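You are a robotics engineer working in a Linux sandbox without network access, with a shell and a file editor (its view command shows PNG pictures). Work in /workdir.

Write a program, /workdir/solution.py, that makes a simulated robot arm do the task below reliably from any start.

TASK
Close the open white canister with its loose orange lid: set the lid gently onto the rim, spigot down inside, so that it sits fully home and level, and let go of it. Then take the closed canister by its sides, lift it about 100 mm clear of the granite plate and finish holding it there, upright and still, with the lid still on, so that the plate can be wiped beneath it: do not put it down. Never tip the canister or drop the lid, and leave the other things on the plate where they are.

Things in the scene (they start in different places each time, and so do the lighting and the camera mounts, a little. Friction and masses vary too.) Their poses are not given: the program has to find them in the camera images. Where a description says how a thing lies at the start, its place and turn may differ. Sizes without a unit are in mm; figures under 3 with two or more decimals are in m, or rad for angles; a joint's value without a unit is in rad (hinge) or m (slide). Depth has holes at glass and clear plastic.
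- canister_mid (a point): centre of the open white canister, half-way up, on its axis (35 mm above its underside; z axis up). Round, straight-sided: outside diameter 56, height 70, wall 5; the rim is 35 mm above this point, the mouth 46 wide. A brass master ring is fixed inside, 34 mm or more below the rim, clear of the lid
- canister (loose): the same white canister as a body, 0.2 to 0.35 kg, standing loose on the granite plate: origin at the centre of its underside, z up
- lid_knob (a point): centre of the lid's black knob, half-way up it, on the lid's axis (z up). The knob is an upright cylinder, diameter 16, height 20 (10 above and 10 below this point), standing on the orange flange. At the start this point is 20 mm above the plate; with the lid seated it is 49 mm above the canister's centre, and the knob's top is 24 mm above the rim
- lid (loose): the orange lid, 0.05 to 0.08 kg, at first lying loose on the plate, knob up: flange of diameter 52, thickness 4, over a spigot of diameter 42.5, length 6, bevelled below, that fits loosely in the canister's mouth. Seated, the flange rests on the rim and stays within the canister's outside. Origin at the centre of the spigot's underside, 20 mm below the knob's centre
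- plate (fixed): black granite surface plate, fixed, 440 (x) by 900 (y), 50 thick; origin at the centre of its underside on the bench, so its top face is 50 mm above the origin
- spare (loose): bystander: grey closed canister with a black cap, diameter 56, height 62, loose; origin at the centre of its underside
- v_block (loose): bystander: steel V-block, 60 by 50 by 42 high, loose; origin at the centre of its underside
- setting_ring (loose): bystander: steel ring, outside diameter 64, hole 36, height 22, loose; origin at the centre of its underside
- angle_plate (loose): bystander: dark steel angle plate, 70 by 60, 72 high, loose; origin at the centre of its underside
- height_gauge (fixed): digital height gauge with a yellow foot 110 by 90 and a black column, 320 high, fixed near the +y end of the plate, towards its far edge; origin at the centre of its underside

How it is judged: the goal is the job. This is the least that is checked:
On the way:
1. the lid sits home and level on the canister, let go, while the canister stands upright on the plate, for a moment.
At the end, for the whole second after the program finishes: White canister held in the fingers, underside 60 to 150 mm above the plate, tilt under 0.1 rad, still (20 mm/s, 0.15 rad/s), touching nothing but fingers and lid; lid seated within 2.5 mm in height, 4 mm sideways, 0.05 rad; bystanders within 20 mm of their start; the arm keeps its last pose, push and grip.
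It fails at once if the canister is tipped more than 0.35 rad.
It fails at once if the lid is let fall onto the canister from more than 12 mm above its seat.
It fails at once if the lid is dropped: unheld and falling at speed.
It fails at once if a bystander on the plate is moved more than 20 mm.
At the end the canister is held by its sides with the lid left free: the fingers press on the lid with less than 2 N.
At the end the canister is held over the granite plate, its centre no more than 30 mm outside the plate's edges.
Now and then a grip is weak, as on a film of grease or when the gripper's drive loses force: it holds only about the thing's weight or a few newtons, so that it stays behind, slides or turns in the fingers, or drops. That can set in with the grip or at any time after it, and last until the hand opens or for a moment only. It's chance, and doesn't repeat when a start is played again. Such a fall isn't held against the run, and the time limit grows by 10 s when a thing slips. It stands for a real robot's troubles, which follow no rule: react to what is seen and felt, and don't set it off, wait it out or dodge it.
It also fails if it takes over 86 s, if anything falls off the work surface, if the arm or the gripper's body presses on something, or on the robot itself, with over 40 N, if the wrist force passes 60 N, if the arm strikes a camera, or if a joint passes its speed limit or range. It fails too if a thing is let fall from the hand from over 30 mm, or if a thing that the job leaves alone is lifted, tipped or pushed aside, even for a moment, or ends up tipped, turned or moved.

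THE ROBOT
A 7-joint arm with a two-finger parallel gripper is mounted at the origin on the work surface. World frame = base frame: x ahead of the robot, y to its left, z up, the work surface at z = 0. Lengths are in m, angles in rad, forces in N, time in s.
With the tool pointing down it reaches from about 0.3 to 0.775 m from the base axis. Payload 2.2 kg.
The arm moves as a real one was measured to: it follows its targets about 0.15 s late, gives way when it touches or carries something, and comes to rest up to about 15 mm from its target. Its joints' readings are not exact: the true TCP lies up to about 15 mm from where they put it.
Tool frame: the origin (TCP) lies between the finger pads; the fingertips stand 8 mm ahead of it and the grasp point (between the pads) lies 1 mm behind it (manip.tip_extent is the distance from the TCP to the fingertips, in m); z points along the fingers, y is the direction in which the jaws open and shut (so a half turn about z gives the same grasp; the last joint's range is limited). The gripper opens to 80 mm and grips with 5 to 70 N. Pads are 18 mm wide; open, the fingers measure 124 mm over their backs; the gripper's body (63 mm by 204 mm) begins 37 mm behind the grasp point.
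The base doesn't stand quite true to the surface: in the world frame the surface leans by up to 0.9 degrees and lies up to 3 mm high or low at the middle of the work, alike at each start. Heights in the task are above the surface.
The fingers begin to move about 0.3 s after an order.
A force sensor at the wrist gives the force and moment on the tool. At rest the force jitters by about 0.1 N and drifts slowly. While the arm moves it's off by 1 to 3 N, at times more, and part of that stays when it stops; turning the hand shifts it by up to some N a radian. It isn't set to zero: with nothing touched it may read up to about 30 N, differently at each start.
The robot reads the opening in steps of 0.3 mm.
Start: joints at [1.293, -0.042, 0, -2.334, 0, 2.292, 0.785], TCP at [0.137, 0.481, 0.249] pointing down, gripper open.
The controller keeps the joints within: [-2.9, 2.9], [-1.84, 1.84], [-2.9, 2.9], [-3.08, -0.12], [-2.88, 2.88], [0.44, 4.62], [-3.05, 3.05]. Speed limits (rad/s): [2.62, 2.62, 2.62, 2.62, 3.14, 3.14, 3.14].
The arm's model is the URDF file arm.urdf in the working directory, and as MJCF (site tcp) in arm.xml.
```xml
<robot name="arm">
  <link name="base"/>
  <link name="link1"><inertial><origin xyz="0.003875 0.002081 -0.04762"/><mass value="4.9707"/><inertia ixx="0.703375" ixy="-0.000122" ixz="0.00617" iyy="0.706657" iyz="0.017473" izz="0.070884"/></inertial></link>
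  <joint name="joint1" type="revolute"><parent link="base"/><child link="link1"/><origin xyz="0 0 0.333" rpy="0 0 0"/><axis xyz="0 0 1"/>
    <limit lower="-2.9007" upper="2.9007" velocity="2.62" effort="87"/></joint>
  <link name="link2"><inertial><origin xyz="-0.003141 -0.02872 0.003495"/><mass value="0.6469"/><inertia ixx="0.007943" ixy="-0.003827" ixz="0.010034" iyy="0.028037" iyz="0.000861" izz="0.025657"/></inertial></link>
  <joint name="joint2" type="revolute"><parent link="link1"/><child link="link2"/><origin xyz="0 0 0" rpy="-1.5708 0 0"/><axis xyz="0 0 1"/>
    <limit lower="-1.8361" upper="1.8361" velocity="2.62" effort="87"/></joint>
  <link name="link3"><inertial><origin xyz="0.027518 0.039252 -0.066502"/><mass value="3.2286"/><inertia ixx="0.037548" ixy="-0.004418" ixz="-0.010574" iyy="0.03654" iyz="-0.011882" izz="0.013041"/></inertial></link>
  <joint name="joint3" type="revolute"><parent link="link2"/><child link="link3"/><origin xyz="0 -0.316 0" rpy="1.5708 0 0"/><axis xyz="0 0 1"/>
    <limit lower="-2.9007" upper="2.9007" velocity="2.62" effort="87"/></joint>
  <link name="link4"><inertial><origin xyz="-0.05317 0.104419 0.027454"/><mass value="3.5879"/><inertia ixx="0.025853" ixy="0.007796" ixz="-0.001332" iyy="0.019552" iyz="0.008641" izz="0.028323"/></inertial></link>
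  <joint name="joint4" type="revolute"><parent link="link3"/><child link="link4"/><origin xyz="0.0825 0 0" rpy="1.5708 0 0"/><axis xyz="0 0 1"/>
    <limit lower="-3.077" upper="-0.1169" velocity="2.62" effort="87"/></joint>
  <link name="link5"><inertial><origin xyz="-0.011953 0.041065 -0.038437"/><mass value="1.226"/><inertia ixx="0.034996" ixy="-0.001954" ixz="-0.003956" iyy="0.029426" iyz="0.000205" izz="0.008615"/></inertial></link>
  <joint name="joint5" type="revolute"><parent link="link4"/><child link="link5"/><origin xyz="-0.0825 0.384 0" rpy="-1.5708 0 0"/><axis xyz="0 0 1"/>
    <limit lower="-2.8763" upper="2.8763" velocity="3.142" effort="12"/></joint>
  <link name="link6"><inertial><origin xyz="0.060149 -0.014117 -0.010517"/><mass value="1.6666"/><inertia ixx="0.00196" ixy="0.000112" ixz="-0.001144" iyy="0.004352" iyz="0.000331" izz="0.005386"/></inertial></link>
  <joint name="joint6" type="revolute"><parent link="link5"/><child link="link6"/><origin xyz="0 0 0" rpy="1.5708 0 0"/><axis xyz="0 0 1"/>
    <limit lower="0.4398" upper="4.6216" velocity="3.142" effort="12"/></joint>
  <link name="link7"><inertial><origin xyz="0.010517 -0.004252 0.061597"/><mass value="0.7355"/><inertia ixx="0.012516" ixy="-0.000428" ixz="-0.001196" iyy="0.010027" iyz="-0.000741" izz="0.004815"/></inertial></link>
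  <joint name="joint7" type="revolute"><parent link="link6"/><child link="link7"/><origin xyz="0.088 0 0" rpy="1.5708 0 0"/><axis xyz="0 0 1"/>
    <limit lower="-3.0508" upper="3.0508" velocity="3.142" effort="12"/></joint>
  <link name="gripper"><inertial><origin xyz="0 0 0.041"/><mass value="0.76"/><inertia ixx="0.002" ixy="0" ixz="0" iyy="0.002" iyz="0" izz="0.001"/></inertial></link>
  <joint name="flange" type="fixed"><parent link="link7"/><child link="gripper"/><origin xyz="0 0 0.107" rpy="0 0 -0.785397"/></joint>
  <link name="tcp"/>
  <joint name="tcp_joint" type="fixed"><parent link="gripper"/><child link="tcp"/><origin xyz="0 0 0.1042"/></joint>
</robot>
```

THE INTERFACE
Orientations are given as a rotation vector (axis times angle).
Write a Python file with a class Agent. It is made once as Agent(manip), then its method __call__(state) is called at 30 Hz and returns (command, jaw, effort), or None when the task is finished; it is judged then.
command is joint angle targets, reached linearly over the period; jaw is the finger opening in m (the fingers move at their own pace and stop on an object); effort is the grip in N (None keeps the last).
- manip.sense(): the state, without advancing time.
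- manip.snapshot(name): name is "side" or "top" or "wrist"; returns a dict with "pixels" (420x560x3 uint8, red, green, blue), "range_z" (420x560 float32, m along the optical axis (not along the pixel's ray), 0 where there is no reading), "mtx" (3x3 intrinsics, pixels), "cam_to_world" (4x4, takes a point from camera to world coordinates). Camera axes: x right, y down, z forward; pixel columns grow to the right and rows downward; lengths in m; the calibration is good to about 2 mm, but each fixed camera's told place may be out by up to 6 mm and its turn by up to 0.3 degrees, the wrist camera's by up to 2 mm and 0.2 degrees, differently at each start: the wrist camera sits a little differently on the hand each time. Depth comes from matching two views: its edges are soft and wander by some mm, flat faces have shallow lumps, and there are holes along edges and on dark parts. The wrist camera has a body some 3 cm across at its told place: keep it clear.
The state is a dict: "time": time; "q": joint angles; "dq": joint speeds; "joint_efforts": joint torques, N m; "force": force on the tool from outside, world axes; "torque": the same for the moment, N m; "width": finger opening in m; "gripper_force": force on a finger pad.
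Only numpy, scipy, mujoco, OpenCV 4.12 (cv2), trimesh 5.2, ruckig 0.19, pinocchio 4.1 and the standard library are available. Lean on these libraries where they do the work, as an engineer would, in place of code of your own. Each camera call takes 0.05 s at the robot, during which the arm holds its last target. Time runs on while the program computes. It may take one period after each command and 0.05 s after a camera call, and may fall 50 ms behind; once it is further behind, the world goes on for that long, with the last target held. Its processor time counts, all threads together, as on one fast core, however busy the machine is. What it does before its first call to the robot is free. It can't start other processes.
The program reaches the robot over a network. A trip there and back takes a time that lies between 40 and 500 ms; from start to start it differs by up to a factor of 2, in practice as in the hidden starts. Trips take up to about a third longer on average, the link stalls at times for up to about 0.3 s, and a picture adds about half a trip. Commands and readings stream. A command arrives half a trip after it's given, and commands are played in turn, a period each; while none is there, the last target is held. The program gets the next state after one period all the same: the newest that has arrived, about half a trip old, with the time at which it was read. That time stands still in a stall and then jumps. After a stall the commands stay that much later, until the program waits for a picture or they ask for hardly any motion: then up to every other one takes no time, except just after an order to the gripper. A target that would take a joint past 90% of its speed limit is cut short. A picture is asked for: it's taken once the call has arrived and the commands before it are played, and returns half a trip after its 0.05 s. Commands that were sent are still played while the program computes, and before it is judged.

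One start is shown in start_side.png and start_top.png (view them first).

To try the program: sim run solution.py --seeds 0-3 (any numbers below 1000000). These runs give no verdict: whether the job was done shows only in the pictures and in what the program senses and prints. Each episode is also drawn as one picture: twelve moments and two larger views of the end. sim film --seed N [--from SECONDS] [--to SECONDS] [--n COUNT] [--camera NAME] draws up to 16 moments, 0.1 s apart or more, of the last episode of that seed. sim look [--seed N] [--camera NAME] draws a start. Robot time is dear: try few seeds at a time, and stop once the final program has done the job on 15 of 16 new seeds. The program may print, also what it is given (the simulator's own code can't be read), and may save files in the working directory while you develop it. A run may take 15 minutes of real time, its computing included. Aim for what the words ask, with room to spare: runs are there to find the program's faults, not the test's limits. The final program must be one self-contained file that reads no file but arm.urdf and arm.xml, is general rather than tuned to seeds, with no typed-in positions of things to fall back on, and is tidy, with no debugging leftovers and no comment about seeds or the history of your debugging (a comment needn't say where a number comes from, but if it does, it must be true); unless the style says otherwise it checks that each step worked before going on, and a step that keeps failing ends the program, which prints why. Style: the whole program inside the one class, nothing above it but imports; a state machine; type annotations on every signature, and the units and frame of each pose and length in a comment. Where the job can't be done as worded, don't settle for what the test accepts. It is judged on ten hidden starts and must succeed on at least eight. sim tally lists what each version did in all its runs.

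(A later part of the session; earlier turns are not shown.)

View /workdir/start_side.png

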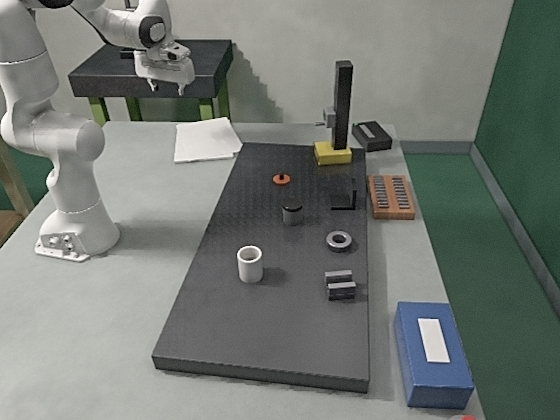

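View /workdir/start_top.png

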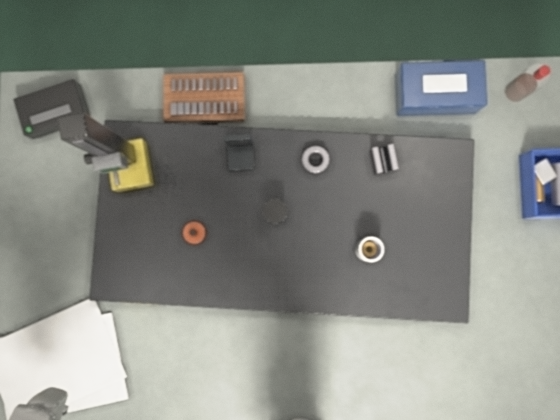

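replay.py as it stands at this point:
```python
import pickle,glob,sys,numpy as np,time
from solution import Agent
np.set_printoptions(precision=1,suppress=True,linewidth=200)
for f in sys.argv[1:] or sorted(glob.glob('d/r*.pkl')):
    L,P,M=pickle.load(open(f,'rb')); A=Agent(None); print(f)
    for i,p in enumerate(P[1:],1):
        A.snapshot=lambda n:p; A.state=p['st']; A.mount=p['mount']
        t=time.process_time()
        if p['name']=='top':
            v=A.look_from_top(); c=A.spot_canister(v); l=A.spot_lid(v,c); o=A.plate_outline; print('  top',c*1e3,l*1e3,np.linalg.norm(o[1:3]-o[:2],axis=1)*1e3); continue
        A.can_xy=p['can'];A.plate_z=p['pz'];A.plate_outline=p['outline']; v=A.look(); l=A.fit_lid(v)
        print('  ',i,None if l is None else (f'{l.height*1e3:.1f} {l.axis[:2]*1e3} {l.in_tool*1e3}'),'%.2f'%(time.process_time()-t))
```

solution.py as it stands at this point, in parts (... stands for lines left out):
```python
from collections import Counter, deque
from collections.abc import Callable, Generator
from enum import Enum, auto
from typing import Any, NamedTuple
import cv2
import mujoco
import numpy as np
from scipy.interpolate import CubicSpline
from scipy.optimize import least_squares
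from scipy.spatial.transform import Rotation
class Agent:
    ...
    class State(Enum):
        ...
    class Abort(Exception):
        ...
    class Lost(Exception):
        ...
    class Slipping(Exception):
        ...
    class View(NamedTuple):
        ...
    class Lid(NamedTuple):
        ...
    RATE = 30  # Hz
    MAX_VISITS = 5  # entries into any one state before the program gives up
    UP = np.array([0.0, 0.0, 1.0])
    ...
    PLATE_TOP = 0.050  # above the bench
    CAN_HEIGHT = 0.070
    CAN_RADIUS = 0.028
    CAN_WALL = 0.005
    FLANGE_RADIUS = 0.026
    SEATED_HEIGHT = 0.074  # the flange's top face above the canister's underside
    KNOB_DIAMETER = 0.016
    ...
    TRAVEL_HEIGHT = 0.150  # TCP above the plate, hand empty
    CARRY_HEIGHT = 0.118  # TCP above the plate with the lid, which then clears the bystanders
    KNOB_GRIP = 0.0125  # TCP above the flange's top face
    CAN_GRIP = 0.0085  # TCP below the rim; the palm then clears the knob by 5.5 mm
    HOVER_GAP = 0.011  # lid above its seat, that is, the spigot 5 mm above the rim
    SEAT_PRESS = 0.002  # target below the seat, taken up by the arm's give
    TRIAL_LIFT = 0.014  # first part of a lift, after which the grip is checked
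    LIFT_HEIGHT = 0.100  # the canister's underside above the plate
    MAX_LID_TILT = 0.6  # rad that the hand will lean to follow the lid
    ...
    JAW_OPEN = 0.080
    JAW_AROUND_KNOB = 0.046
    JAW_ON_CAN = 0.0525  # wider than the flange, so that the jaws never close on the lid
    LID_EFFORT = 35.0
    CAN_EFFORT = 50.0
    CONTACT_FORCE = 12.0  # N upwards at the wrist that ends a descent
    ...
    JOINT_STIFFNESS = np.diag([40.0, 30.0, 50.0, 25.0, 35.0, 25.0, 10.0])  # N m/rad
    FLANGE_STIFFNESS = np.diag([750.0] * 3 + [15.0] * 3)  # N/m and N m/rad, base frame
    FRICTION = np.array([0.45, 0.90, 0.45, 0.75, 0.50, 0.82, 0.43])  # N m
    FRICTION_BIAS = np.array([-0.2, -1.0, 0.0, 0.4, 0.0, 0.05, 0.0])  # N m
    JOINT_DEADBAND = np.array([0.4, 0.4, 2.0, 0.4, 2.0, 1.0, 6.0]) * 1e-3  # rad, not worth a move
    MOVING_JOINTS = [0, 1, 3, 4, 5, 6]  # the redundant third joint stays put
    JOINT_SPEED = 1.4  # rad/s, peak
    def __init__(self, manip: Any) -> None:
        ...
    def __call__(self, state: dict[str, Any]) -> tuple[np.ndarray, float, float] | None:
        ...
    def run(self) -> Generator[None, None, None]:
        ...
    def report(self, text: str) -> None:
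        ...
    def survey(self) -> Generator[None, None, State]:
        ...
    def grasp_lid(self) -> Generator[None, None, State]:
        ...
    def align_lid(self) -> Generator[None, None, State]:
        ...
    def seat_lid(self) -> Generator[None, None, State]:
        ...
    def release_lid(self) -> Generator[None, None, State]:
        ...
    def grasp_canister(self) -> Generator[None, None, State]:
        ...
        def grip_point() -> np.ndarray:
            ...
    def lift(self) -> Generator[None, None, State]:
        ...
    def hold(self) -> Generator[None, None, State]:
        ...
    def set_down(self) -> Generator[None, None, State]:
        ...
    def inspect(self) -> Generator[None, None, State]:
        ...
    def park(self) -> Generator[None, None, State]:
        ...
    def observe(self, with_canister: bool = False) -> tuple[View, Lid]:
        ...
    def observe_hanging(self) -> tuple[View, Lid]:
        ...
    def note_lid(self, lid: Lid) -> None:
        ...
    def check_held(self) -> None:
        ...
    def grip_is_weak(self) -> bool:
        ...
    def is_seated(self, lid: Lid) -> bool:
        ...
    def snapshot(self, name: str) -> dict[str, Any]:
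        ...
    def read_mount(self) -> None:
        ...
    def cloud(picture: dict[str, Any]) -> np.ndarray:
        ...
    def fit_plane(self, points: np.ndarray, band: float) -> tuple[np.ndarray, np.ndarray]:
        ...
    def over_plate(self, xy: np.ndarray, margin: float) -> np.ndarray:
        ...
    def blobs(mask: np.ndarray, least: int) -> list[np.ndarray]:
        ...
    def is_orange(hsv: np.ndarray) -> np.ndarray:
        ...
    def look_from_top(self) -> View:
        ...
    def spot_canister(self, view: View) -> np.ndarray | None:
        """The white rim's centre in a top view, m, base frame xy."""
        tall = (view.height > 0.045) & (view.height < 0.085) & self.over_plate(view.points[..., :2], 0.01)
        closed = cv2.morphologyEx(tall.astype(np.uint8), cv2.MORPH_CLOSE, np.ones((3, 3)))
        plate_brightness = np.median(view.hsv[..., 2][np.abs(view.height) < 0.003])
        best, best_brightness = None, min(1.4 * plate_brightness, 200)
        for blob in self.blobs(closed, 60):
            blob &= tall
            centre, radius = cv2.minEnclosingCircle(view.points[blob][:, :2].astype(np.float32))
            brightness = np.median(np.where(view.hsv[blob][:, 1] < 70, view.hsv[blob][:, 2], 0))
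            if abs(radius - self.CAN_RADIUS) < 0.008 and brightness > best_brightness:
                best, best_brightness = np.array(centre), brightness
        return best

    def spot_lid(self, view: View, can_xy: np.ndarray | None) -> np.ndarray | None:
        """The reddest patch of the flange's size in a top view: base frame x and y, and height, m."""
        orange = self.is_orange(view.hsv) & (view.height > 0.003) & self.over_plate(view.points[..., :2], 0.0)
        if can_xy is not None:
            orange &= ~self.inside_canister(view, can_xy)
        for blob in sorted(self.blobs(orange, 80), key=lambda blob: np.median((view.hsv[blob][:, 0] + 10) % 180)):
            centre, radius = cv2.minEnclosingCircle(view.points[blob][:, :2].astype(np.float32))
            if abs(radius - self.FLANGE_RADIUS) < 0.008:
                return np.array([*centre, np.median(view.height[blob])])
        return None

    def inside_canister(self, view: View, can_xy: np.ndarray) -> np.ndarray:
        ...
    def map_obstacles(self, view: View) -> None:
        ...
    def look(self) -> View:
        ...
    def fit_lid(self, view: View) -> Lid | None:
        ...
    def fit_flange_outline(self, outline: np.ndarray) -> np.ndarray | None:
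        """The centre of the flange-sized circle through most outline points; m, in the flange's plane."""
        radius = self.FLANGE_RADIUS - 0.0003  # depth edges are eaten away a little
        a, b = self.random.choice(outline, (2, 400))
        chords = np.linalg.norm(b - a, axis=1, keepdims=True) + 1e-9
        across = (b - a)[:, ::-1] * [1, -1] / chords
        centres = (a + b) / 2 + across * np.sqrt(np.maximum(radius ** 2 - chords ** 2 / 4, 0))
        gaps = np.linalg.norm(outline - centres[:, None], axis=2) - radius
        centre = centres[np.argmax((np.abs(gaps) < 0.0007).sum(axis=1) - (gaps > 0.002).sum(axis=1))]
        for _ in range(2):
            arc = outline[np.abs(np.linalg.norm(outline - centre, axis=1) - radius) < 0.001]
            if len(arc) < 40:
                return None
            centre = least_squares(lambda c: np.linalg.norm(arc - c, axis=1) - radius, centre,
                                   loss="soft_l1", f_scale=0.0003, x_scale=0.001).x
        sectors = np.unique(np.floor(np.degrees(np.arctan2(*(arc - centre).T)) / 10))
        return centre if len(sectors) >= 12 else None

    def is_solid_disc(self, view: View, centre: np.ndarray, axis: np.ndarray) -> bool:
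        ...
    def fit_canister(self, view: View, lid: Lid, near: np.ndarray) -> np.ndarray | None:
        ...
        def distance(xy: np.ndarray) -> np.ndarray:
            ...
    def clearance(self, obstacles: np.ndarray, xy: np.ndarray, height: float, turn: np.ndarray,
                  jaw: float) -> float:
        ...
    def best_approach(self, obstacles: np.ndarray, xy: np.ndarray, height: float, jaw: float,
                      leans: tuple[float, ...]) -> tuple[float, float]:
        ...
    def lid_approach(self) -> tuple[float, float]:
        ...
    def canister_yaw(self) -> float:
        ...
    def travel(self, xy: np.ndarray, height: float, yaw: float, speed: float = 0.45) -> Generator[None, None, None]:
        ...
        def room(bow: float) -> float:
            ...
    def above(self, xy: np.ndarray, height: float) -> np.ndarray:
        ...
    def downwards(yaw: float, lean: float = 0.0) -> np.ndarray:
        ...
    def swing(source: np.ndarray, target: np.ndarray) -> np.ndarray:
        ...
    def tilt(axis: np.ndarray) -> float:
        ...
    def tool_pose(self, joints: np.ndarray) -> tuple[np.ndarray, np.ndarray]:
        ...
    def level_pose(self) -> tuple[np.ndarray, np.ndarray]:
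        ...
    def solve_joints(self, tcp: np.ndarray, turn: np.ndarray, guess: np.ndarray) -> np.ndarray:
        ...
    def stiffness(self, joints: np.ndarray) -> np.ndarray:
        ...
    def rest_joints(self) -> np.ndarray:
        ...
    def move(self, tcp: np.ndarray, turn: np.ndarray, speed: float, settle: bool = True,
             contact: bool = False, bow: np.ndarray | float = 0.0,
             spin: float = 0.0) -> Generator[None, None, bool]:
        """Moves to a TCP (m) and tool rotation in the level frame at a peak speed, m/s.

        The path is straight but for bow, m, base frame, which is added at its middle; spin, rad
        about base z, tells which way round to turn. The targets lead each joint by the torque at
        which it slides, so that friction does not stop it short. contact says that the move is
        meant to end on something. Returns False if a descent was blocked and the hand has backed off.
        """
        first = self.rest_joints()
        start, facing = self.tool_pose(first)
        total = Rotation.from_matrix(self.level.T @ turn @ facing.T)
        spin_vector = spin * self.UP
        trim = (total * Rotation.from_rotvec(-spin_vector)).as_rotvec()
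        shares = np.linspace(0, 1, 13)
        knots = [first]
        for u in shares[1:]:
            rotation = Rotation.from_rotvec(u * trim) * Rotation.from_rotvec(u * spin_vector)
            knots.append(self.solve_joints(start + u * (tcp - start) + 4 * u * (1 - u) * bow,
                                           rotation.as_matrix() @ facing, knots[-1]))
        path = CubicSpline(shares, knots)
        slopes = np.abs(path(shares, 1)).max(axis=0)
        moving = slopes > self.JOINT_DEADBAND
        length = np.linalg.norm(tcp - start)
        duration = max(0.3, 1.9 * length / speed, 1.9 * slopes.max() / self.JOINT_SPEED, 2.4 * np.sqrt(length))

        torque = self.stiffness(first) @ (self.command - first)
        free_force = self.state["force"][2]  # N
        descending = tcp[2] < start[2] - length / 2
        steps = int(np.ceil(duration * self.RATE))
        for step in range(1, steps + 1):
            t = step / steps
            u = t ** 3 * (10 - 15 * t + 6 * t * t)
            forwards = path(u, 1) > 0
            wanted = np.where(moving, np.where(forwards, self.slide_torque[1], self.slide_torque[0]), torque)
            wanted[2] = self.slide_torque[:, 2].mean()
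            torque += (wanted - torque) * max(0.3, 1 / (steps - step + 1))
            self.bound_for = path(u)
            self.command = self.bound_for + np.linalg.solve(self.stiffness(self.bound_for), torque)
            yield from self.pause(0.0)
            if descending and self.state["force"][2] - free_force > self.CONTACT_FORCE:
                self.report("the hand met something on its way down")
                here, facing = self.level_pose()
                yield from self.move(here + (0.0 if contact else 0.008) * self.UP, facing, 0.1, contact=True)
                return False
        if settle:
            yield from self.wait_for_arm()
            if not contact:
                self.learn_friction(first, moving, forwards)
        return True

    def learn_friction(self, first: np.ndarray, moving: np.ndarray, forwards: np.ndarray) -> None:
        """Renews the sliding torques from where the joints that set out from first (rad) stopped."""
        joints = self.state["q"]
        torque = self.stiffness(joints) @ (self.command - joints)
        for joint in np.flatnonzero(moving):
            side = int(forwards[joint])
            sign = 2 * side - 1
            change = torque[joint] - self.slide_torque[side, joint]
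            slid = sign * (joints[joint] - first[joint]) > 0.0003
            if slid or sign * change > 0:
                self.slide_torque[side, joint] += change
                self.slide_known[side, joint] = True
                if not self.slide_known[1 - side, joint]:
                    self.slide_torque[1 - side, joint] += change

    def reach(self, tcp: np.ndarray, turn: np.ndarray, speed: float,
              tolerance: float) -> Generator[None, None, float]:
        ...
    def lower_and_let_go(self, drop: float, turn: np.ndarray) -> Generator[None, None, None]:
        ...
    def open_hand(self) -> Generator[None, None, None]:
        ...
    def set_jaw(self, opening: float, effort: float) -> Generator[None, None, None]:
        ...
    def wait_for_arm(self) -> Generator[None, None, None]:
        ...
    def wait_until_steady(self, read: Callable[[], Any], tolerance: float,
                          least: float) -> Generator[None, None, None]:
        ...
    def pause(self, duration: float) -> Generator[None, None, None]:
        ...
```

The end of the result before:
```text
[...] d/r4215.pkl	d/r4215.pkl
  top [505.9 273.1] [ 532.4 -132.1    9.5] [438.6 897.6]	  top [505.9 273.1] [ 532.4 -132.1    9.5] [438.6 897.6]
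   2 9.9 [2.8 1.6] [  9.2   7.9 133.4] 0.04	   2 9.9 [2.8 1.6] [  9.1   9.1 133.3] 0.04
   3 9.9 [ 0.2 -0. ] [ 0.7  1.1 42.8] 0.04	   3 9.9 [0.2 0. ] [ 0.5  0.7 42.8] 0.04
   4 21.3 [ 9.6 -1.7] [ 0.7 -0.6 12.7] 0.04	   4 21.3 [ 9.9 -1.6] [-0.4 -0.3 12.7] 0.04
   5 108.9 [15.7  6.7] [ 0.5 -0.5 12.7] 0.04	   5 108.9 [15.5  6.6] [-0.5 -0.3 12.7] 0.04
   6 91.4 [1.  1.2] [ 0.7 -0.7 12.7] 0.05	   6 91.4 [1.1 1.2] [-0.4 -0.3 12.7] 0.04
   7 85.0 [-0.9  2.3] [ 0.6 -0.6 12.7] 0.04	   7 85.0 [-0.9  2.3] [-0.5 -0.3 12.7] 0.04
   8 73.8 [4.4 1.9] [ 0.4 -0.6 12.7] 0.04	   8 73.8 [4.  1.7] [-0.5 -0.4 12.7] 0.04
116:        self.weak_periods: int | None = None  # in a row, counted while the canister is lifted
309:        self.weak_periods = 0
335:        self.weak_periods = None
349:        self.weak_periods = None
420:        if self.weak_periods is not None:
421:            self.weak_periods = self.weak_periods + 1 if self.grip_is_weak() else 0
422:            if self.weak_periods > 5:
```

```bash
cd /workdir; sed -i 's/self.FLANGE_RADIUS - 0.0003/self.FLANGE_RADIUS - 0.0006/' solution.py; python replay.py | grep -c None; cat > inj.txt <<'E'
_B=Agent
class Agent(_B):
    n1=n2=n3=n4=0
    def grip_is_weak(s):
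        if s.weak_periods is not None and s.n3==0 and s.level_pose()[0][2]>s.grip_z+.03: return True
        return super().grip_is_weak()
    def set_down(s):
        s.n3=1; return (yield from super().set_down())
    def inspect(s):
        r=yield from super().inspect(); s.n4+=1
        return s.State.PARK if s.n4==1 else r
E
cat solution.py dbg.txt inj.txt > dev2.py; sim run dev2.py --seeds 15 | cut -c1-150
```

```bash
cd /workdir; sed -n '60,460p' solution.py
```

```text
0
seed 15: ran (38.53 s, 0.69 s of it while the program computed)
  peaks (forces smoothed over 0.04 s; joint_speed as a share of its limit): {'wrist_N': 3.94, 'joint_speed': 0.41}
  printed:
      0.2 s  SURVEY
      0.6 s  GRASP_LID
          yaw -0.58 lean 0.00 room 30 [0.53 0.01]
          3.9 mv err [-0.01 -1.21 -1.38] [-9. -0.  8.]
          p2 lid [535.59   5.69] h 9.9 ax [-0.18  2.9 ] tool [ 10.95   0.02 134.01] w 46.1 g 0.0 F [-4.61 -5.37  8.85]
          6.2 mv err [ 0.22  0.5  -0.14] [ 6.  4. -4.]
          p3 lid [536.5    5.29] h 9.9 ax [-2.13  0.5 ] tool [ 1.29  0.42 47.44] w 46.1 g 0.0 F [-4.23 -5.68  8.89]
          8.4 mv err [0.39 0.03 0.21] [ 0.  1. -0.]
          10.8 mv err [-0.43 -0.28 -0.41] [-1.  3. -1.]
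          p4 lid [537.44   7.18] h 23.3 ax [ 5.26 -1.11] tool [-0.03 -2.6  12.75] w 15.0 g 35.0 F [-3.94 -5.6   8.05]
          yaw 0.44 lean 0.00 room 47 [0.56 0.27]
          14.4 mv err [-0.44  1.01 -0.91] [ 6. -3. -5.]
     14.4 s  ALIGN_LID
          p5 lid [560.45 269.99] h 106.7 ax [ 7.34 -5.79] tool [-0.07 -2.62 12.75] w 15.0 g 35.0 F [-4.06 -4.25  8.07]
             can [561.25 265.84] lid-can [-0.8   4.16]
          16.1 mv err [-0.15  0.04 -1.34] [ 1. -0. -1.]
          p6 lid [561.18 265.91] h 83.6 ax [ 2.01 -8.86] tool [-0.01 -2.6  12.82] w 15.0 g 35.0 F [-3.79 -4.52  8.17]
             can [561.32 265.81] lid-can [-0.14  0.1 ]
     16.4 s  SEAT_LID
          18.2 mv err [-0.1   0.1   2.26] [0. 0. 0.]
          p7 lid [561.05 266.06] h 74.3 ax [ 7.07 -3.59] tool [-0.02 -2.66 12.74] w 15.0 g 35.0 F [-3.66 -4.51  9.38]
             can [561.36 265.75] lid-can [-0.3   0.32]
     18.5 s  RELEASE_LID
          p8 lid [561.13 266.01] h 74.1 ax [ 1.28 -0.21] tool [-0.01 -2.58 13.  ] w 80.1 g 0.0 F [-3.56 -4.2   8.91]
             can [561.37 265.7 ] lid-can [-0.25  0.31]
     20.4 s  GRASP_CANISTER
          21.9 mv err [ 0.27 -0.18  1.09] [ 1. -1. -0.]
          p9 lid [561.32 266.03] h 74.1 ax [ 0.67 -0.66] tool [ -0.06  -3.18 -11.5 ] w 80.1 g 0.0 F [-3.78 -4.33  8.92]
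             can [561.43 265.71] lid-can [-0.11  0.32]
     23.3 s  LIFT
          24.6 mv err [ 0.39 -0.06 -2.58] [-2.  3. -2.]
          p10 lid [561.88 265.82] h 85.4 ax [6.63 1.58] tool [ -0.07  -2.95 -11.47] w 54.8 g 50.0 F [-4.12 -4.04  5.89]
     25.9 s  the grip on the canister has sagged to 50 N
     25.9 s  SET_DOWN
          27.4 mv err [-0.6   0.02 -5.84] [-1.  3.  1.]
          p11 lid [560.92 265.87] h 88.2 ax [5.88 2.2 ] tool [ -0.07  -2.95 -11.49] w 54.8 g 50.0 F [-3.96 -4.28  6.2 ]
          29.0 mv err [-0.4  -0.21  1.89] [-0.  0. -0.]
     30.0 s  INSPECT
          32.1 mv err [-0.05 -0.24  4.16] [-0.  0.  0.]
          p12 lid [559.52 265.35] h 74.1 ax [0.95 0.17] tool [-1.93 -3.06 80.08] w 80.1 g 0.0 F [-3.62 -4.5   9.12]
             can [559.92 265.33] lid-can [-0.4   0.02]
          yaw 0.44 lean 0.00 room 47 [0.56 0.27]
     32.4 s  PARK
          35.4 mv err [-2.56 -1.64 -1.68] [  4.  -2. -21.]
     35.4 s  SURVEY
     35.8 s  the top camera does not show both the lid and an upright canister
     35.8 s  SURVEY
     36.1 s  the top camera does not show both the lid and an upright canister
     36.1 s  SURVEY
     36.7 s  the top camera does not show both the lid and an upright canister
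     36.7 s  SURVEY
     37.0 s  the top camera does not show both the lid and an upright canister
     37.0 s  giving up: SURVEY keeps failing
    rec 4208 trip 0.2167 slide [-0.94 -0.63 -0.45  0.52 -0.51 -0.88 -0.46  0.24 -1.11  0.45  1.47  0.85  0.93  0.54]
seed 15 drawn, picture: /workdir/pics/film_17_15.png
1 run
```

```text
        height: float  # of the centre, m above the plate
        in_tool: np.ndarray  # the centre, m, tool frame

    RATE = 30  # Hz
    MAX_VISITS = 5  # entries into any one state before the program gives up
    UP = np.array([0.0, 0.0, 1.0])

    # The parts, m.
    PLATE_TOP = 0.050  # above the bench
    CAN_HEIGHT = 0.070
    CAN_RADIUS = 0.028
    CAN_WALL = 0.005
    FLANGE_RADIUS = 0.026
    SEATED_HEIGHT = 0.074  # the flange's top face above the canister's underside
    KNOB_DIAMETER = 0.016

    # The job's distances, m.
    TRAVEL_HEIGHT = 0.150  # TCP above the plate, hand empty
    CARRY_HEIGHT = 0.118  # TCP above the plate with the lid, which then clears the bystanders
    KNOB_GRIP = 0.0125  # TCP above the flange's top face
    CAN_GRIP = 0.0085  # TCP below the rim; the palm then clears the knob by 5.5 mm
    HOVER_GAP = 0.011  # lid above its seat, that is, the spigot 5 mm above the rim
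    SEAT_PRESS = 0.002  # target below the seat, taken up by the arm's give
    TRIAL_LIFT = 0.014  # first part of a lift, after which the grip is checked
    LIFT_HEIGHT = 0.100  # the canister's underside above the plate
    MAX_LID_TILT = 0.6  # rad that the hand will lean to follow the lid

    # Jaw openings, m, and grips, N.
    JAW_OPEN = 0.080
    JAW_AROUND_KNOB = 0.046
    JAW_ON_CAN = 0.0525  # wider than the flange, so that the jaws never close on the lid
    LID_EFFORT = 35.0
    CAN_EFFORT = 50.0
    CONTACT_FORCE = 12.0  # N upwards at the wrist that ends a descent

    # The arm's servo as a spring, and its joints' dry friction, fitted to recorded motion.
    JOINT_STIFFNESS = np.diag([40.0, 30.0, 50.0, 25.0, 35.0, 25.0, 10.0])  # N m/rad
    FLANGE_STIFFNESS = np.diag([750.0] * 3 + [15.0] * 3)  # N/m and N m/rad, base frame
    FRICTION = np.array([0.45, 0.90, 0.45, 0.75, 0.50, 0.82, 0.43])  # N m
    FRICTION_BIAS = np.array([-0.2, -1.0, 0.0, 0.4, 0.0, 0.05, 0.0])  # N m
    JOINT_DEADBAND = np.array([0.4, 0.4, 2.0, 0.4, 2.0, 1.0, 6.0]) * 1e-3  # rad, not worth a move
    MOVING_JOINTS = [0, 1, 3, 4, 5, 6]  # the redundant third joint stays put
    JOINT_SPEED = 1.4  # rad/s, peak

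    def __init__(self, manip: Any) -> None:
        self.manip = manip
        self.model = mujoco.MjModel.from_xml_path("arm.xml")
        self.data = mujoco.MjData(self.model)
        self.program = self.run()
        self.state: dict[str, Any] = {}

        self.command = np.zeros(7)  # joint targets, rad
        self.jaw = self.JAW_OPEN  # m
        self.effort = self.LID_EFFORT  # N
        self.bound_for: np.ndarray | None = None  # where the joints, rad, are heading
        self.held_width: float | None = None  # m, while something is in the fingers
        self.weak_periods: int | None = None  # in a row, counted while the canister is lifted
        self.trip = 0.0  # s, there and back over the network
        # Servo torque, N m, at which each joint slides backwards (row 0) and forwards (row 1).
        self.slide_torque = self.FRICTION_BIAS + np.outer([-1, 1], self.FRICTION)
        self.slide_known = np.zeros((2, 7), bool)
        self.unloaded_slide_torque = self.slide_torque.copy()  # without the canister's weight

        self.home = np.zeros(3)  # the TCP at the start, m, base frame
        self.home_yaw = 0.0  # rad about base z
        self.mount = np.eye(4)  # wrist camera to tool frame, m
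        self.jaw_offset = 0.0  # m along tool y: the jaws' middle as the wrist camera sees it
        self.level = np.eye(3)  # base to level frame
        self.plate_z = self.PLATE_TOP  # m, level frame
        self.plate_outline = np.zeros((4, 2), np.float32)  # corners, m, base frame xy
        self.obstacles = np.zeros((0, 3))  # m: base frame x and y, and height
        self.lid_xy = np.zeros(2)  # m, base frame
        self.can_xy = np.zeros(2)  # m, base frame
        self.yaw = 0.0  # of tool x about base z, rad
        self.registered = False  # whether the top camera's map has been shifted onto the wrist's
        self.lid_height = 0.0  # of the lid's centre when last seen, m above the plate
        self.lid_in_tool = np.zeros(3)  # the lid's centre as the canister was gripped, m, tool frame
        self.grip_z = 0.0  # the TCP as the canister was gripped, m, base frame
        self.random = np.random.default_rng(0)

    def __call__(self, state: dict[str, Any]) -> tuple[np.ndarray, float, float] | None:
        self.state = state
        try:
            next(self.program)
        except StopIteration:
            return None
        return self.command, self.jaw, self.effort

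    # ------------------------------------------------------------------ state machine

    def run(self) -> Generator[None, None, None]:
        """Steps through the states until the job is done or one of them keeps failing."""
        self.command = self.state["q"].copy()
        self.home, turn = self.tool_pose(self.command)
        self.yaw = self.home_yaw = float(np.arctan2(turn[1, 0], turn[0, 0]))
        visits: Counter = Counter()
        state = self.State.SURVEY
        try:
            self.read_mount()
            while state is not self.State.DONE:
                visits[state] += 1
                if visits[state] > self.MAX_VISITS:
                    raise self.Abort(f"{state.name} keeps failing")
                self.report(state.name)
                try:
                    state = yield from getattr(self, state.name.lower())()
                except self.Lost as reason:
                    self.report(str(reason))
                    state = self.State.INSPECT
                except self.Slipping as reason:
                    self.report(str(reason))
                    state = self.State.SET_DOWN
            self.report("done: the closed canister is held above the plate")
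        except self.Abort as reason:
            self.report(f"giving up: {reason}")

    def report(self, text: str) -> None:
        print(f"{self.state['time']:5.1f} s  {text}")

    def survey(self) -> Generator[None, None, State]:
        """Finds the plate, the lid, the canister and all obstacles with the top camera."""
        yield
        view = self.look_from_top()
        can_xy = self.spot_canister(view)
        lid = self.spot_lid(view, can_xy)
        lid_on_top = lid is not None and lid[2] > 0.8 * self.CAN_HEIGHT and (
            can_xy is None or np.linalg.norm(lid[:2] - can_xy) < self.CAN_RADIUS)
        if lid is None or (can_xy is None and not lid_on_top):
            self.report("the top camera does not show both the lid and an upright canister")
            return self.State.SURVEY
        self.lid_xy, self.lid_height = lid[:2], float(lid[2])
        self.can_xy = lid[:2] if lid_on_top else can_xy
        self.map_obstacles(view)
        if lid_on_top:
            yield from self.travel(self.can_xy, self.TRAVEL_HEIGHT, self.canister_yaw())
            return self.State.INSPECT
        return self.State.GRASP_LID

    def grasp_lid(self) -> Generator[None, None, State]:
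        """Takes the lid by its knob and checks that it comes up with the hand."""
        self.jaw = self.JAW_AROUND_KNOB
        yaw, lean = self.lid_approach()
        yield from self.travel(self.lid_xy, self.TRAVEL_HEIGHT, yaw)
        for standoff, speed, tolerance in ((0.035, 0.12, 0.004), (0.0, 0.06, 0.0015)):  # m, m/s, m
            _, lid = self.observe()
            if self.tilt(lid.axis) > self.MAX_LID_TILT:
                raise self.Abort("the lid does not lie knob up")
            axis = lid.axis if self.tilt(lid.axis) > 0.06 else self.UP
            turn = self.swing(self.UP, axis) @ self.downwards(yaw, lean)
            grip = self.KNOB_GRIP + 0.004 * abs(lean)  # a leaning fingertip's corner stands lower
            target = lid.centre + (grip + standoff) * axis - self.jaw_offset * turn[:, 1]
            if (yield from self.reach(target, turn, speed, tolerance)) > 0.006:
                raise self.Lost("the hand did not reach the knob")
        yield from self.set_jaw(0.0, self.LID_EFFORT)
        if abs(self.state["width"] - self.KNOB_DIAMETER) > 0.003:
            raise self.Lost("the fingers did not close on the knob")
        self.held_width = self.state["width"]

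        yield from self.move(target + self.TRIAL_LIFT * self.UP, turn, 0.05)
        view, lifted = self.observe()
        if view.tcp[2] - lifted.centre[2] > grip + 0.004 or self.grip_is_weak():
            self.report("the grip on the knob is weak")
            yield from self.lower_and_let_go(lifted.height - lid.height, turn)
            return self.State.INSPECT
        if abs(lifted.axis @ view.turn[:, 1]) < 0.03:
            self.jaw_offset = float(lifted.in_tool[1])
        yield from self.move(self.above(target, self.CARRY_HEIGHT), turn, 0.25, settle=False)
        yield from self.travel(self.can_xy, self.CARRY_HEIGHT, self.canister_yaw(), 0.28)
        return self.State.ALIGN_LID

    def align_lid(self) -> Generator[None, None, State]:
        """Levels the held lid and centres it just above the mouth, both seen in one picture."""
        for attempt in range(6):
            view, lid = self.observe(with_canister=True)
            tilt = self.tilt(lid.axis)
            if tilt > self.MAX_LID_TILT:
                raise self.Abort("the lid has turned too far in the fingers")
            goal = self.above(self.can_xy, self.SEATED_HEIGHT + self.HOVER_GAP)
            miss = goal - lid.centre
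            sideways = np.hypot(*miss[:2])
            if sideways < (0.0008 if attempt < 3 else 0.0014) and abs(miss[2]) < 0.004 and tilt < 0.025:
                return self.State.SEAT_LID
            if tilt > 0.08:
                goal[2] += 0.020
            elif sideways > 0.008:
                goal[2] += 0.008
            turn = self.swing(lid.axis, self.UP) @ view.turn if tilt > 0.015 else view.turn
            yield from self.reach(goal - turn @ lid.in_tool, turn, 0.06, 0.0008 if attempt else 0.003)
        self.report("the lid is not yet centred")
        return self.State.ALIGN_LID

    def seat_lid(self) -> Generator[None, None, State]:
        """Lowers the lid into the mouth and checks that it is home before letting go."""
        tcp, turn = self.level_pose()
        drop = self.lid_height - self.SEATED_HEIGHT + self.SEAT_PRESS  # m
        for _ in range(2):
            tcp = tcp - drop * self.UP
            yield from self.move(tcp, turn, 0.02, contact=True)
            view, lid = self.observe(with_canister=True)
            drop = lid.height - self.SEATED_HEIGHT
            if not 0.0008 < drop < 0.003:
                break
        if self.is_seated(lid):
            return self.State.RELEASE_LID
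        self.report("the lid did not go home")
        yield from self.move(view.tcp + self.HOVER_GAP * self.UP, turn, 0.04)
        return self.State.ALIGN_LID

    def release_lid(self) -> Generator[None, None, State]:
        """Lets go of the knob and checks that the lid stays home."""
        yield from self.set_jaw(self.JAW_OPEN, self.LID_EFFORT)
        _, lid = self.observe(with_canister=True)
        if not self.is_seated(lid):
            raise self.Lost("the lid is not seated")
        return self.State.GRASP_CANISTER

    def grasp_canister(self) -> Generator[None, None, State]:
        """Grips the closed canister's wall just below the rim, the knob inside the hand."""
        turn = self.downwards(self.yaw)

        def grip_point() -> np.ndarray:
            """The TCP at the grip, m, level frame."""
            return self.above(self.can_xy, self.CAN_HEIGHT - self.CAN_GRIP) - self.jaw_offset * turn[:, 1]

        tcp, facing = self.level_pose()
        stages = [0.0] * 3  # m above the grip
        if tcp[2] - grip_point()[2] > 0.04 or self.tilt(-facing[:, 2]) > 0.08:
            stages.insert(0, 0.03)
        for standoff in stages:
            yield from self.reach(grip_point() + standoff * self.UP, turn, 0.12 if standoff else 0.06,
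                                  0.004 if standoff else 0.0013)
            view, lid = self.observe(with_canister=True)
            if not self.is_seated(lid):
                raise self.Lost("the lid is not seated")
            miss = grip_point() - view.tcp
            if np.hypot(*miss[:2]) < 0.002 and abs(miss[2]) < 0.0015:
                break
        else:
            raise self.Lost("the hand did not reach the canister's sides")
        self.lid_in_tool, self.grip_z = lid.in_tool, float(view.tcp[2])
        self.unloaded_slide_torque = self.slide_torque.copy()
        yield from self.set_jaw(self.JAW_ON_CAN, self.CAN_EFFORT)
        if not self.JAW_ON_CAN + 0.0008 < self.state["width"] < 2 * self.CAN_RADIUS + 0.003:
            raise self.Lost("the fingers did not close on the canister")
        self.held_width = self.state["width"]
        return self.State.LIFT

    def lift(self) -> Generator[None, None, State]:
        """Raises the canister a little, checks the grip, then raises it the rest of the way."""
        self.weak_periods = 0
        tcp, _ = self.level_pose()
        turn = self.downwards(self.yaw)
        yield from self.move(tcp + self.TRIAL_LIFT * self.UP, turn, 0.04)
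        view, lid = self.observe_hanging()
        rise = self.LIFT_HEIGHT - (lid.height - self.SEATED_HEIGHT)  # m
        yield from self.move(np.append(tcp[:2], view.tcp[2] + rise), turn, 0.12)
        return self.State.HOLD

    def hold(self) -> Generator[None, None, State]:
        """Checks in two pictures that the canister hangs high, upright, closed and still."""
        _, first = self.observe_hanging()
        yield from self.pause(0.2)
        view, lid = self.observe_hanging()
        if abs(lid.in_tool[2] - first.in_tool[2]) > 0.0004:
            raise self.Slipping("the canister is creeping in the fingers")
        underside = lid.height - self.SEATED_HEIGHT  # m above the plate
        self.report(f"underside {1e3 * underside:.0f} mm above the plate, tilt {self.tilt(lid.axis):.3f} rad")
        if abs(underside - self.LIFT_HEIGHT) > 0.012 or self.tilt(lid.axis) > 0.035:
            yield from self.move(view.tcp + (self.LIFT_HEIGHT - underside) * self.UP,
                                 self.swing(lid.axis, self.UP) @ view.turn, 0.05)
            return self.State.HOLD
        return self.State.DONE

    def set_down(self) -> Generator[None, None, State]:
        """Returns a slipping canister to the plate so that it can be gripped afresh."""
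        self.weak_periods = None
        tcp, _ = self.tool_pose(self.rest_joints())
        turn = self.downwards(self.yaw)
        if tcp[2] > self.grip_z + 0.03:
            yield from self.move(np.append(tcp[:2], self.grip_z + 0.02), turn, 0.15)
        else:
            yield from self.wait_for_arm()
        view, lid = self.observe()
        turn = self.swing(lid.axis, self.UP) @ view.turn if self.tilt(lid.axis) > 0.05 else view.turn
        yield from self.lower_and_let_go(lid.height - self.SEATED_HEIGHT, turn)
        return self.State.INSPECT

    def inspect(self) -> Generator[None, None, State]:
        """After a mishap: looks down with an empty hand and decides where to resume."""
        self.weak_periods = None
        yield from self.wait_for_arm()
        yield from self.open_hand()
        joints = self.state["q"]
        self.yaw = float(joints[0] + joints[2] + np.pi / 4 - joints[6])
        tcp, _ = self.level_pose()
        if tcp[2] < self.plate_z + self.TRAVEL_HEIGHT - 0.01:
            yield from self.move(self.above(tcp, self.TRAVEL_HEIGHT), self.downwards(self.yaw), 0.2)
        view = self.look()
        lid = self.fit_lid(view)
        if lid is None:
            return self.State.PARK
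        self.note_lid(lid)
        if np.linalg.norm(tcp[:2] - self.can_xy) < 0.06:
            can_xy = self.fit_canister(view, lid, self.can_xy)
            if can_xy is None:
                return self.State.PARK
            self.can_xy = can_xy
        if not self.is_seated(lid):
            return self.State.GRASP_LID
        yield from self.set_jaw(self.JAW_OPEN, self.LID_EFFORT)
        yield from self.travel(self.can_xy, self.TRAVEL_HEIGHT, self.canister_yaw())
        return self.State.GRASP_CANISTER

    def park(self) -> Generator[None, None, State]:
        """Takes the arm out of the top camera's way."""
        yield from self.travel(self.home[:2], self.home[2] - self.plate_z, self.home_yaw)
        return self.State.SURVEY

    # ------------------------------------------------------------------ checks

    def observe(self, with_canister: bool = False) -> tuple[View, Lid]:
        """Finds the lid, and the standing canister if asked, in one wrist picture; three tries."""
        for _ in range(3):
            view = self.look()
            lid = self.fit_lid(view)
            self.check_held()
            if lid is None:
                continue
            self.note_lid(lid)
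            can_xy = self.fit_canister(view, lid, self.can_xy) if with_canister else self.can_xy
            if can_xy is not None:
                self.can_xy = can_xy
                return view, lid
        reason = f"the wrist camera does not show the {'lid' if lid is None else 'canister upright'}"
        raise self.Lost(reason) if self.held_width is None else self.Abort(reason)

    def observe_hanging(self) -> tuple[View, Lid]:
        """As observe; raises Slipping unless the closed canister is firmly where the fingers took it."""
        view, lid = self.observe()
        slid = lid.in_tool[2] - self.lid_in_tool[2]  # m along tool z
        if abs(slid) > 0.004 or self.tilt(lid.axis) > 0.1 or self.grip_is_weak():
            raise self.Slipping(f"the grip is weak: {self.state['gripper_force']:.0f} N, the canister slid "
                                f"{1e3 * slid:.1f} mm and leans {self.tilt(lid.axis):.2f} rad")
        return view, lid

    def note_lid(self, lid: Lid) -> None:
        """Remembers the lid; its first sighting shifts the top camera's map onto the arm's readings."""
        if not self.registered:
            shift = lid.centre[:2] - self.lid_xy  # m
            self.can_xy = self.can_xy + shift
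            self.plate_outline = self.plate_outline + shift
            self.obstacles[:, :2] += shift
            self.registered = True
        self.lid_xy, self.lid_height = lid.centre[:2], lid.height

    def check_held(self) -> None:
        """Raises Lost if the fingers close on nothing, Slipping if their grip on the canister sags."""
        if self.held_width is not None and self.state["width"] < max(self.held_width - 0.003, self.jaw + 0.0006):
            self.held_width = None
            raise self.Lost("the fingers have lost what they held")
        if self.weak_periods is not None:
            self.weak_periods = self.weak_periods + 1 if self.grip_is_weak() else 0
            if self.weak_periods > 5:
                raise self.Slipping(f"the grip on the canister has sagged to {self.state['gripper_force']:.0f} N")

    def grip_is_weak(self) -> bool:
        return self.state["gripper_force"] < 0.85 * self.effort

    def is_seated(self, lid: Lid) -> bool:
        """Whether the lid sits home and level on the canister standing on the plate."""
        return bool(abs(lid.height - self.SEATED_HEIGHT) < 0.0015 and self.tilt(lid.axis) < 0.04
                    and np.linalg.norm(lid.centre[:2] - self.can_xy) < 0.0035)

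    # ------------------------------------------------------------------ perception

    def snapshot(self, name: str) -> dict[str, Any]:
        picture = self.manip.snapshot(name)
        self.state = self.manip.sense()
        return picture

    def read_mount(self) -> None:
        """Notes where the wrist camera sits on the resting hand, and how slow the link is."""
        asked = self.state["time"]
        camera = self.snapshot("wrist")["cam_to_world"]
        self.trip = float(np.clip(self.state["time"] - asked, 0.1, 0.6))
        tool = np.eye(4)
        tool[:3, 3], tool[:3, :3] = self.tool_pose(self.state["q"])
        self.mount = np.linalg.inv(tool) @ camera

    @staticmethod
    def cloud(picture: dict[str, Any]) -> np.ndarray:
        """A point for each pixel, m, base frame; NaN where there is no depth."""
        depth = np.where(picture["range_z"] > 0, picture["range_z"], np.nan)
        rows, columns = np.indices(depth.shape, np.float32)
        pixels = np.dstack([columns * depth, rows * depth, depth])
        pose = picture["cam_to_world"]
        return pixels @ (pose[:3, :3] @ np.linalg.inv(picture["mtx"])).T + pose[:3, 3]

    def fit_plane(self, points: np.ndarray, band: float) -> tuple[np.ndarray, np.ndarray]:
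        """A point and the upward normal of the plane with most points within band, m, in their frame."""
        sample = self.random.choice(points, 600)
```

```bash
cd /workdir; python - <<'E'
import pickle,numpy as np,cv2
from solution import Agent
L,P,M=pickle.load(open('d/r4208.pkl','rb')); A=Agent(None); p=P[-1]
A.snapshot=lambda n:p; A.state=p['st']
v=A.look_from_top(); print(A.spot_canister(v))
o=A.is_orange(v.hsv)&(v.height>.003)&A.over_plate(v.points[...,:2],0)
for b in A.blobs(o,30): print(b.sum(),cv2.minEnclosingCircle(v.points[b][:,:2].astype('f4')),np.percentile(v.height[b],[5,50,95]))
cv2.imwrite('m.png',np.hstack([p['pixels'][...,::-1],np.dstack([o*255]*3).astype('u1')]))
E
```

View /workdir/m.png

```text
None
1569 ((0.710136890411377, 0.39952507615089417), 0.07516314834356308) [0.00633115 0.04023264 0.11797629]
546 ((0.5563252568244934, 0.27943480014801025), 0.0377088263630867) [0.01449367 0.07227887 0.08941391]
```

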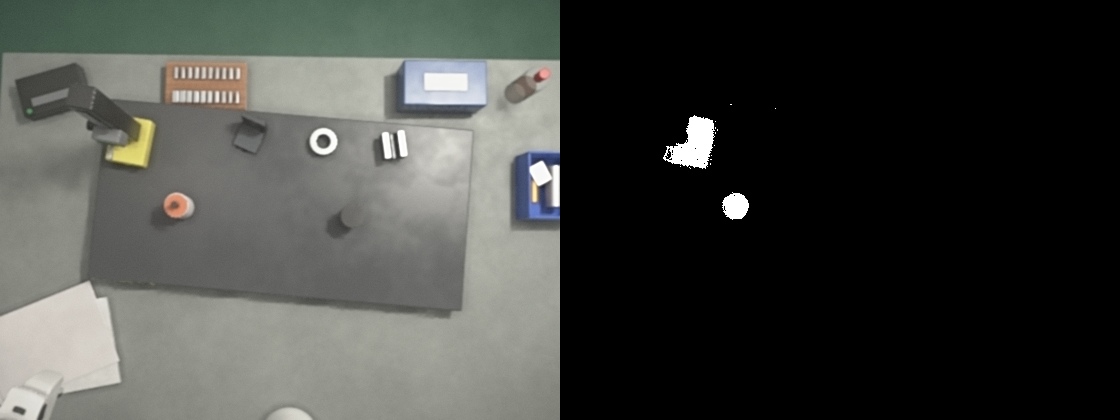

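```bash
cd /workdir; cp head.txt ed4.py; cat >> ed4.py <<'E'
rep('''            centre, radius = cv2.minEnclosingCircle(view.points[blob][:, :2].astype(np.float32))
            if abs(radius - self.FLANGE_RADIUS) < 0.008:
                return np.array([*centre, np.median(view.height[blob])])
''','''            height = np.percentile(view.height[blob], 50, method="nearest")
            flange = view.points[blob & (np.abs(view.height - height) < 0.008)]
            centre, radius = cv2.minEnclosingCircle(flange[:, :2].astype(np.float32))
            if abs(radius - self.FLANGE_RADIUS) < 0.010:
                return np.array([*centre, height])
''')
rep("abs(radius - self.CAN_RADIUS) < 0.008 and","abs(radius - self.CAN_RADIUS) < 0.012 and")
rep('''            tilt = self.tilt(lid.axis)
''','''            if self.is_seated(lid):
                return self.State.RELEASE_LID
            tilt = self.tilt(lid.axis)
''')
rep("self.grip_z + 0.03:","self.grip_z + 0.04:")
rep("self.grip_z + 0.02)","self.grip_z + 0.028)")
rep('''                self.learn_friction(first, moving, forwards)
''','''                ahead = (2 * forwards - 1) * (knots[-1] - np.array(knots))  # rad still to go at each knot
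                steady = (ahead.min(axis=0) > -1e-4) | (ahead.max(axis=0) > 0.05)
                self.learn_friction(first, moving & steady, forwards)
''')
rep('''                    self.slide_torque[1 - side, joint] += change
''','''                    self.slide_torque[1 - side, joint] += change
                shortfall = 1.4 * self.FRICTION[joint] - np.diff(self.slide_torque[:, joint])[0]
                self.slide_torque[1 - side, joint] -= sign * max(shortfall, 0.0)
''')
rep('''        """Renews the sliding torques from where the joints that set out from first (rad) stopped."""''','''        """Renews the sliding torques from where the moving joints stopped; they set out from first, rad."""''')
rep("def grip_is_weak(self) -> bool:\n","def grip_is_weak(self) -> bool:\n        \"\"\"Whether the pads press markedly less than they were ordered to.\"\"\"\n")
rep("    KNOB_DIAMETER = 0.016\n","    KNOB_DIAMETER = 0.016\n")
rep("MAX_VISITS = 5 ","MAX_VISITS = 6 ")
open('solution.py','w').write(s)
E
python ed4.py; python - <<'E'
import pickle,numpy as np,cv2,glob
from solution import Agent
for f in glob.glob('d/r*.pkl'):
  L,P,M=pickle.load(open(f,'rb')); A=Agent(None)
  for p in [p for p in P if p['name']=='top'][:2]:
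    A.snapshot=lambda n:p; A.state=p['st']
    v=A.look_from_top(); c=A.spot_canister(v); l=A.spot_lid(v,c)
    tall=(v.height>.045)&(v.height<.085)&A.over_plate(v.points[...,:2],.01)
    o=[]
    for b in A.blobs(cv2.morphologyEx(tall.astype('u1'),cv2.MORPH_CLOSE,np.ones((3,3))),60):
        b&=tall;o.append((int(b.sum()),round(cv2.minEnclosingCircle(v.points[b][:,:2].astype('f4'))[1]*1e3),int(np.median(np.where(v.hsv[b][:,1]<70,v.hsv[b][:,2],0)))))
    A.lid_xy=l[:2];A.can_xy=l[:2] if c is None else c;A.map_obstacles(v)
    print(f,np.median(v.hsv[...,2][abs(v.height)<.003]),o,l.round(3),np.sort(A.obstacles[(A.obstacles[:,1]<.25)][:,2])[-3:].round(3))
E
```

```text
d/r710.pkl 88.0 [(459, 28, 87), (202, 29, 216), (174, 54, 0), (140, 28, 70)] [ 0.44  -0.062  0.009] [0.073 0.074 0.074]
d/r7454.pkl 99.0 [(390, 26, 85), (249, 31, 221), (192, 47, 0), (176, 29, 85)] [ 0.47  -0.174  0.009] [0.076 0.076 0.076]
d/r9540.pkl 82.0 [(439, 28, 85), (170, 30, 60), (146, 52, 0), (131, 28, 186)] [ 0.509 -0.19   0.009] [0.074 0.075 0.076]
d/r365.pkl 91.0 [(439, 28, 87), (245, 30, 205), (191, 48, 0), (195, 32, 76)] [0.503 0.041 0.01 ] [0.074 0.074 0.075]
d/r14308.pkl 103.0 [(419, 27, 85), (159, 53, 0), (146, 29, 97), (139, 28, 237)] [ 0.386 -0.29   0.009] [0.074 0.074 0.075]
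d/r11819.pkl 93.0 [(424, 27, 88), (212, 30, 206), (201, 30, 86), (128, 33, 0), (52, 21, 0)] [0.518 0.004 0.009] [0.076 0.076 0.078]
d/r4215.pkl 87.0 [(417, 28, 72), (237, 29, 208), (198, 54, 0), (196, 31, 67)] [ 0.532 -0.132  0.009] [0.074 0.076 0.077]
d/r5119.pkl 103.0 [(446, 29, 84), (244, 31, 225), (173, 40, 0), (172, 32, 138), (45, 23, 0)] [0.595 0.053 0.01 ] [0.076 0.076 0.079]
d/r4208.pkl 108.0 [(428, 28, 109), (223, 30, 218), (184, 48, 0), (157, 30, 101)] [0.528 0.011 0.009] [0.074 0.074 0.075]
d/r4208.pkl 108.0 [(455, 30, 0), (441, 28, 109), (159, 45, 0), (163, 31, 84)] [0.553 0.269 0.073] [0.074 0.074 0.074]
d/r6133.pkl 96.0 [(421, 28, 92), (223, 30, 225), (207, 31, 87), (144, 47, 0)] [0.518 0.002 0.01 ] [0.075 0.076 0.076]
d/r4573.pkl 91.0 [(454, 29, 109), (238, 55, 0), (203, 31, 91), (196, 28, 196)] [0.555 0.002 0.01 ] [0.075 0.076 0.077]
d/r21497.pkl 101.0 [(448, 29, 93), (211, 28, 222), (187, 31, 87), (153, 37, 0)] [0.605 0.206 0.01 ] [0.076 0.076 0.076]
d/r8640.pkl 96.0 [(451, 29, 80), (208, 29, 229), (180, 55, 0), (148, 29, 82)] [0.544 0.035 0.009] [0.075 0.076 0.076]
d/r2743.pkl 93.0 [(444, 28, 85), (229, 57, 0), (206, 30, 223), (176, 30, 93)] [0.492 0.035 0.009] [0.076 0.078 0.078]
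d/r9588.pkl 94.0 [(417, 29, 70), (270, 31, 202), (149, 39, 0), (123, 29, 70)] [ 0.433 -0.071  0.01 ] [0.073 0.074 0.075]
```

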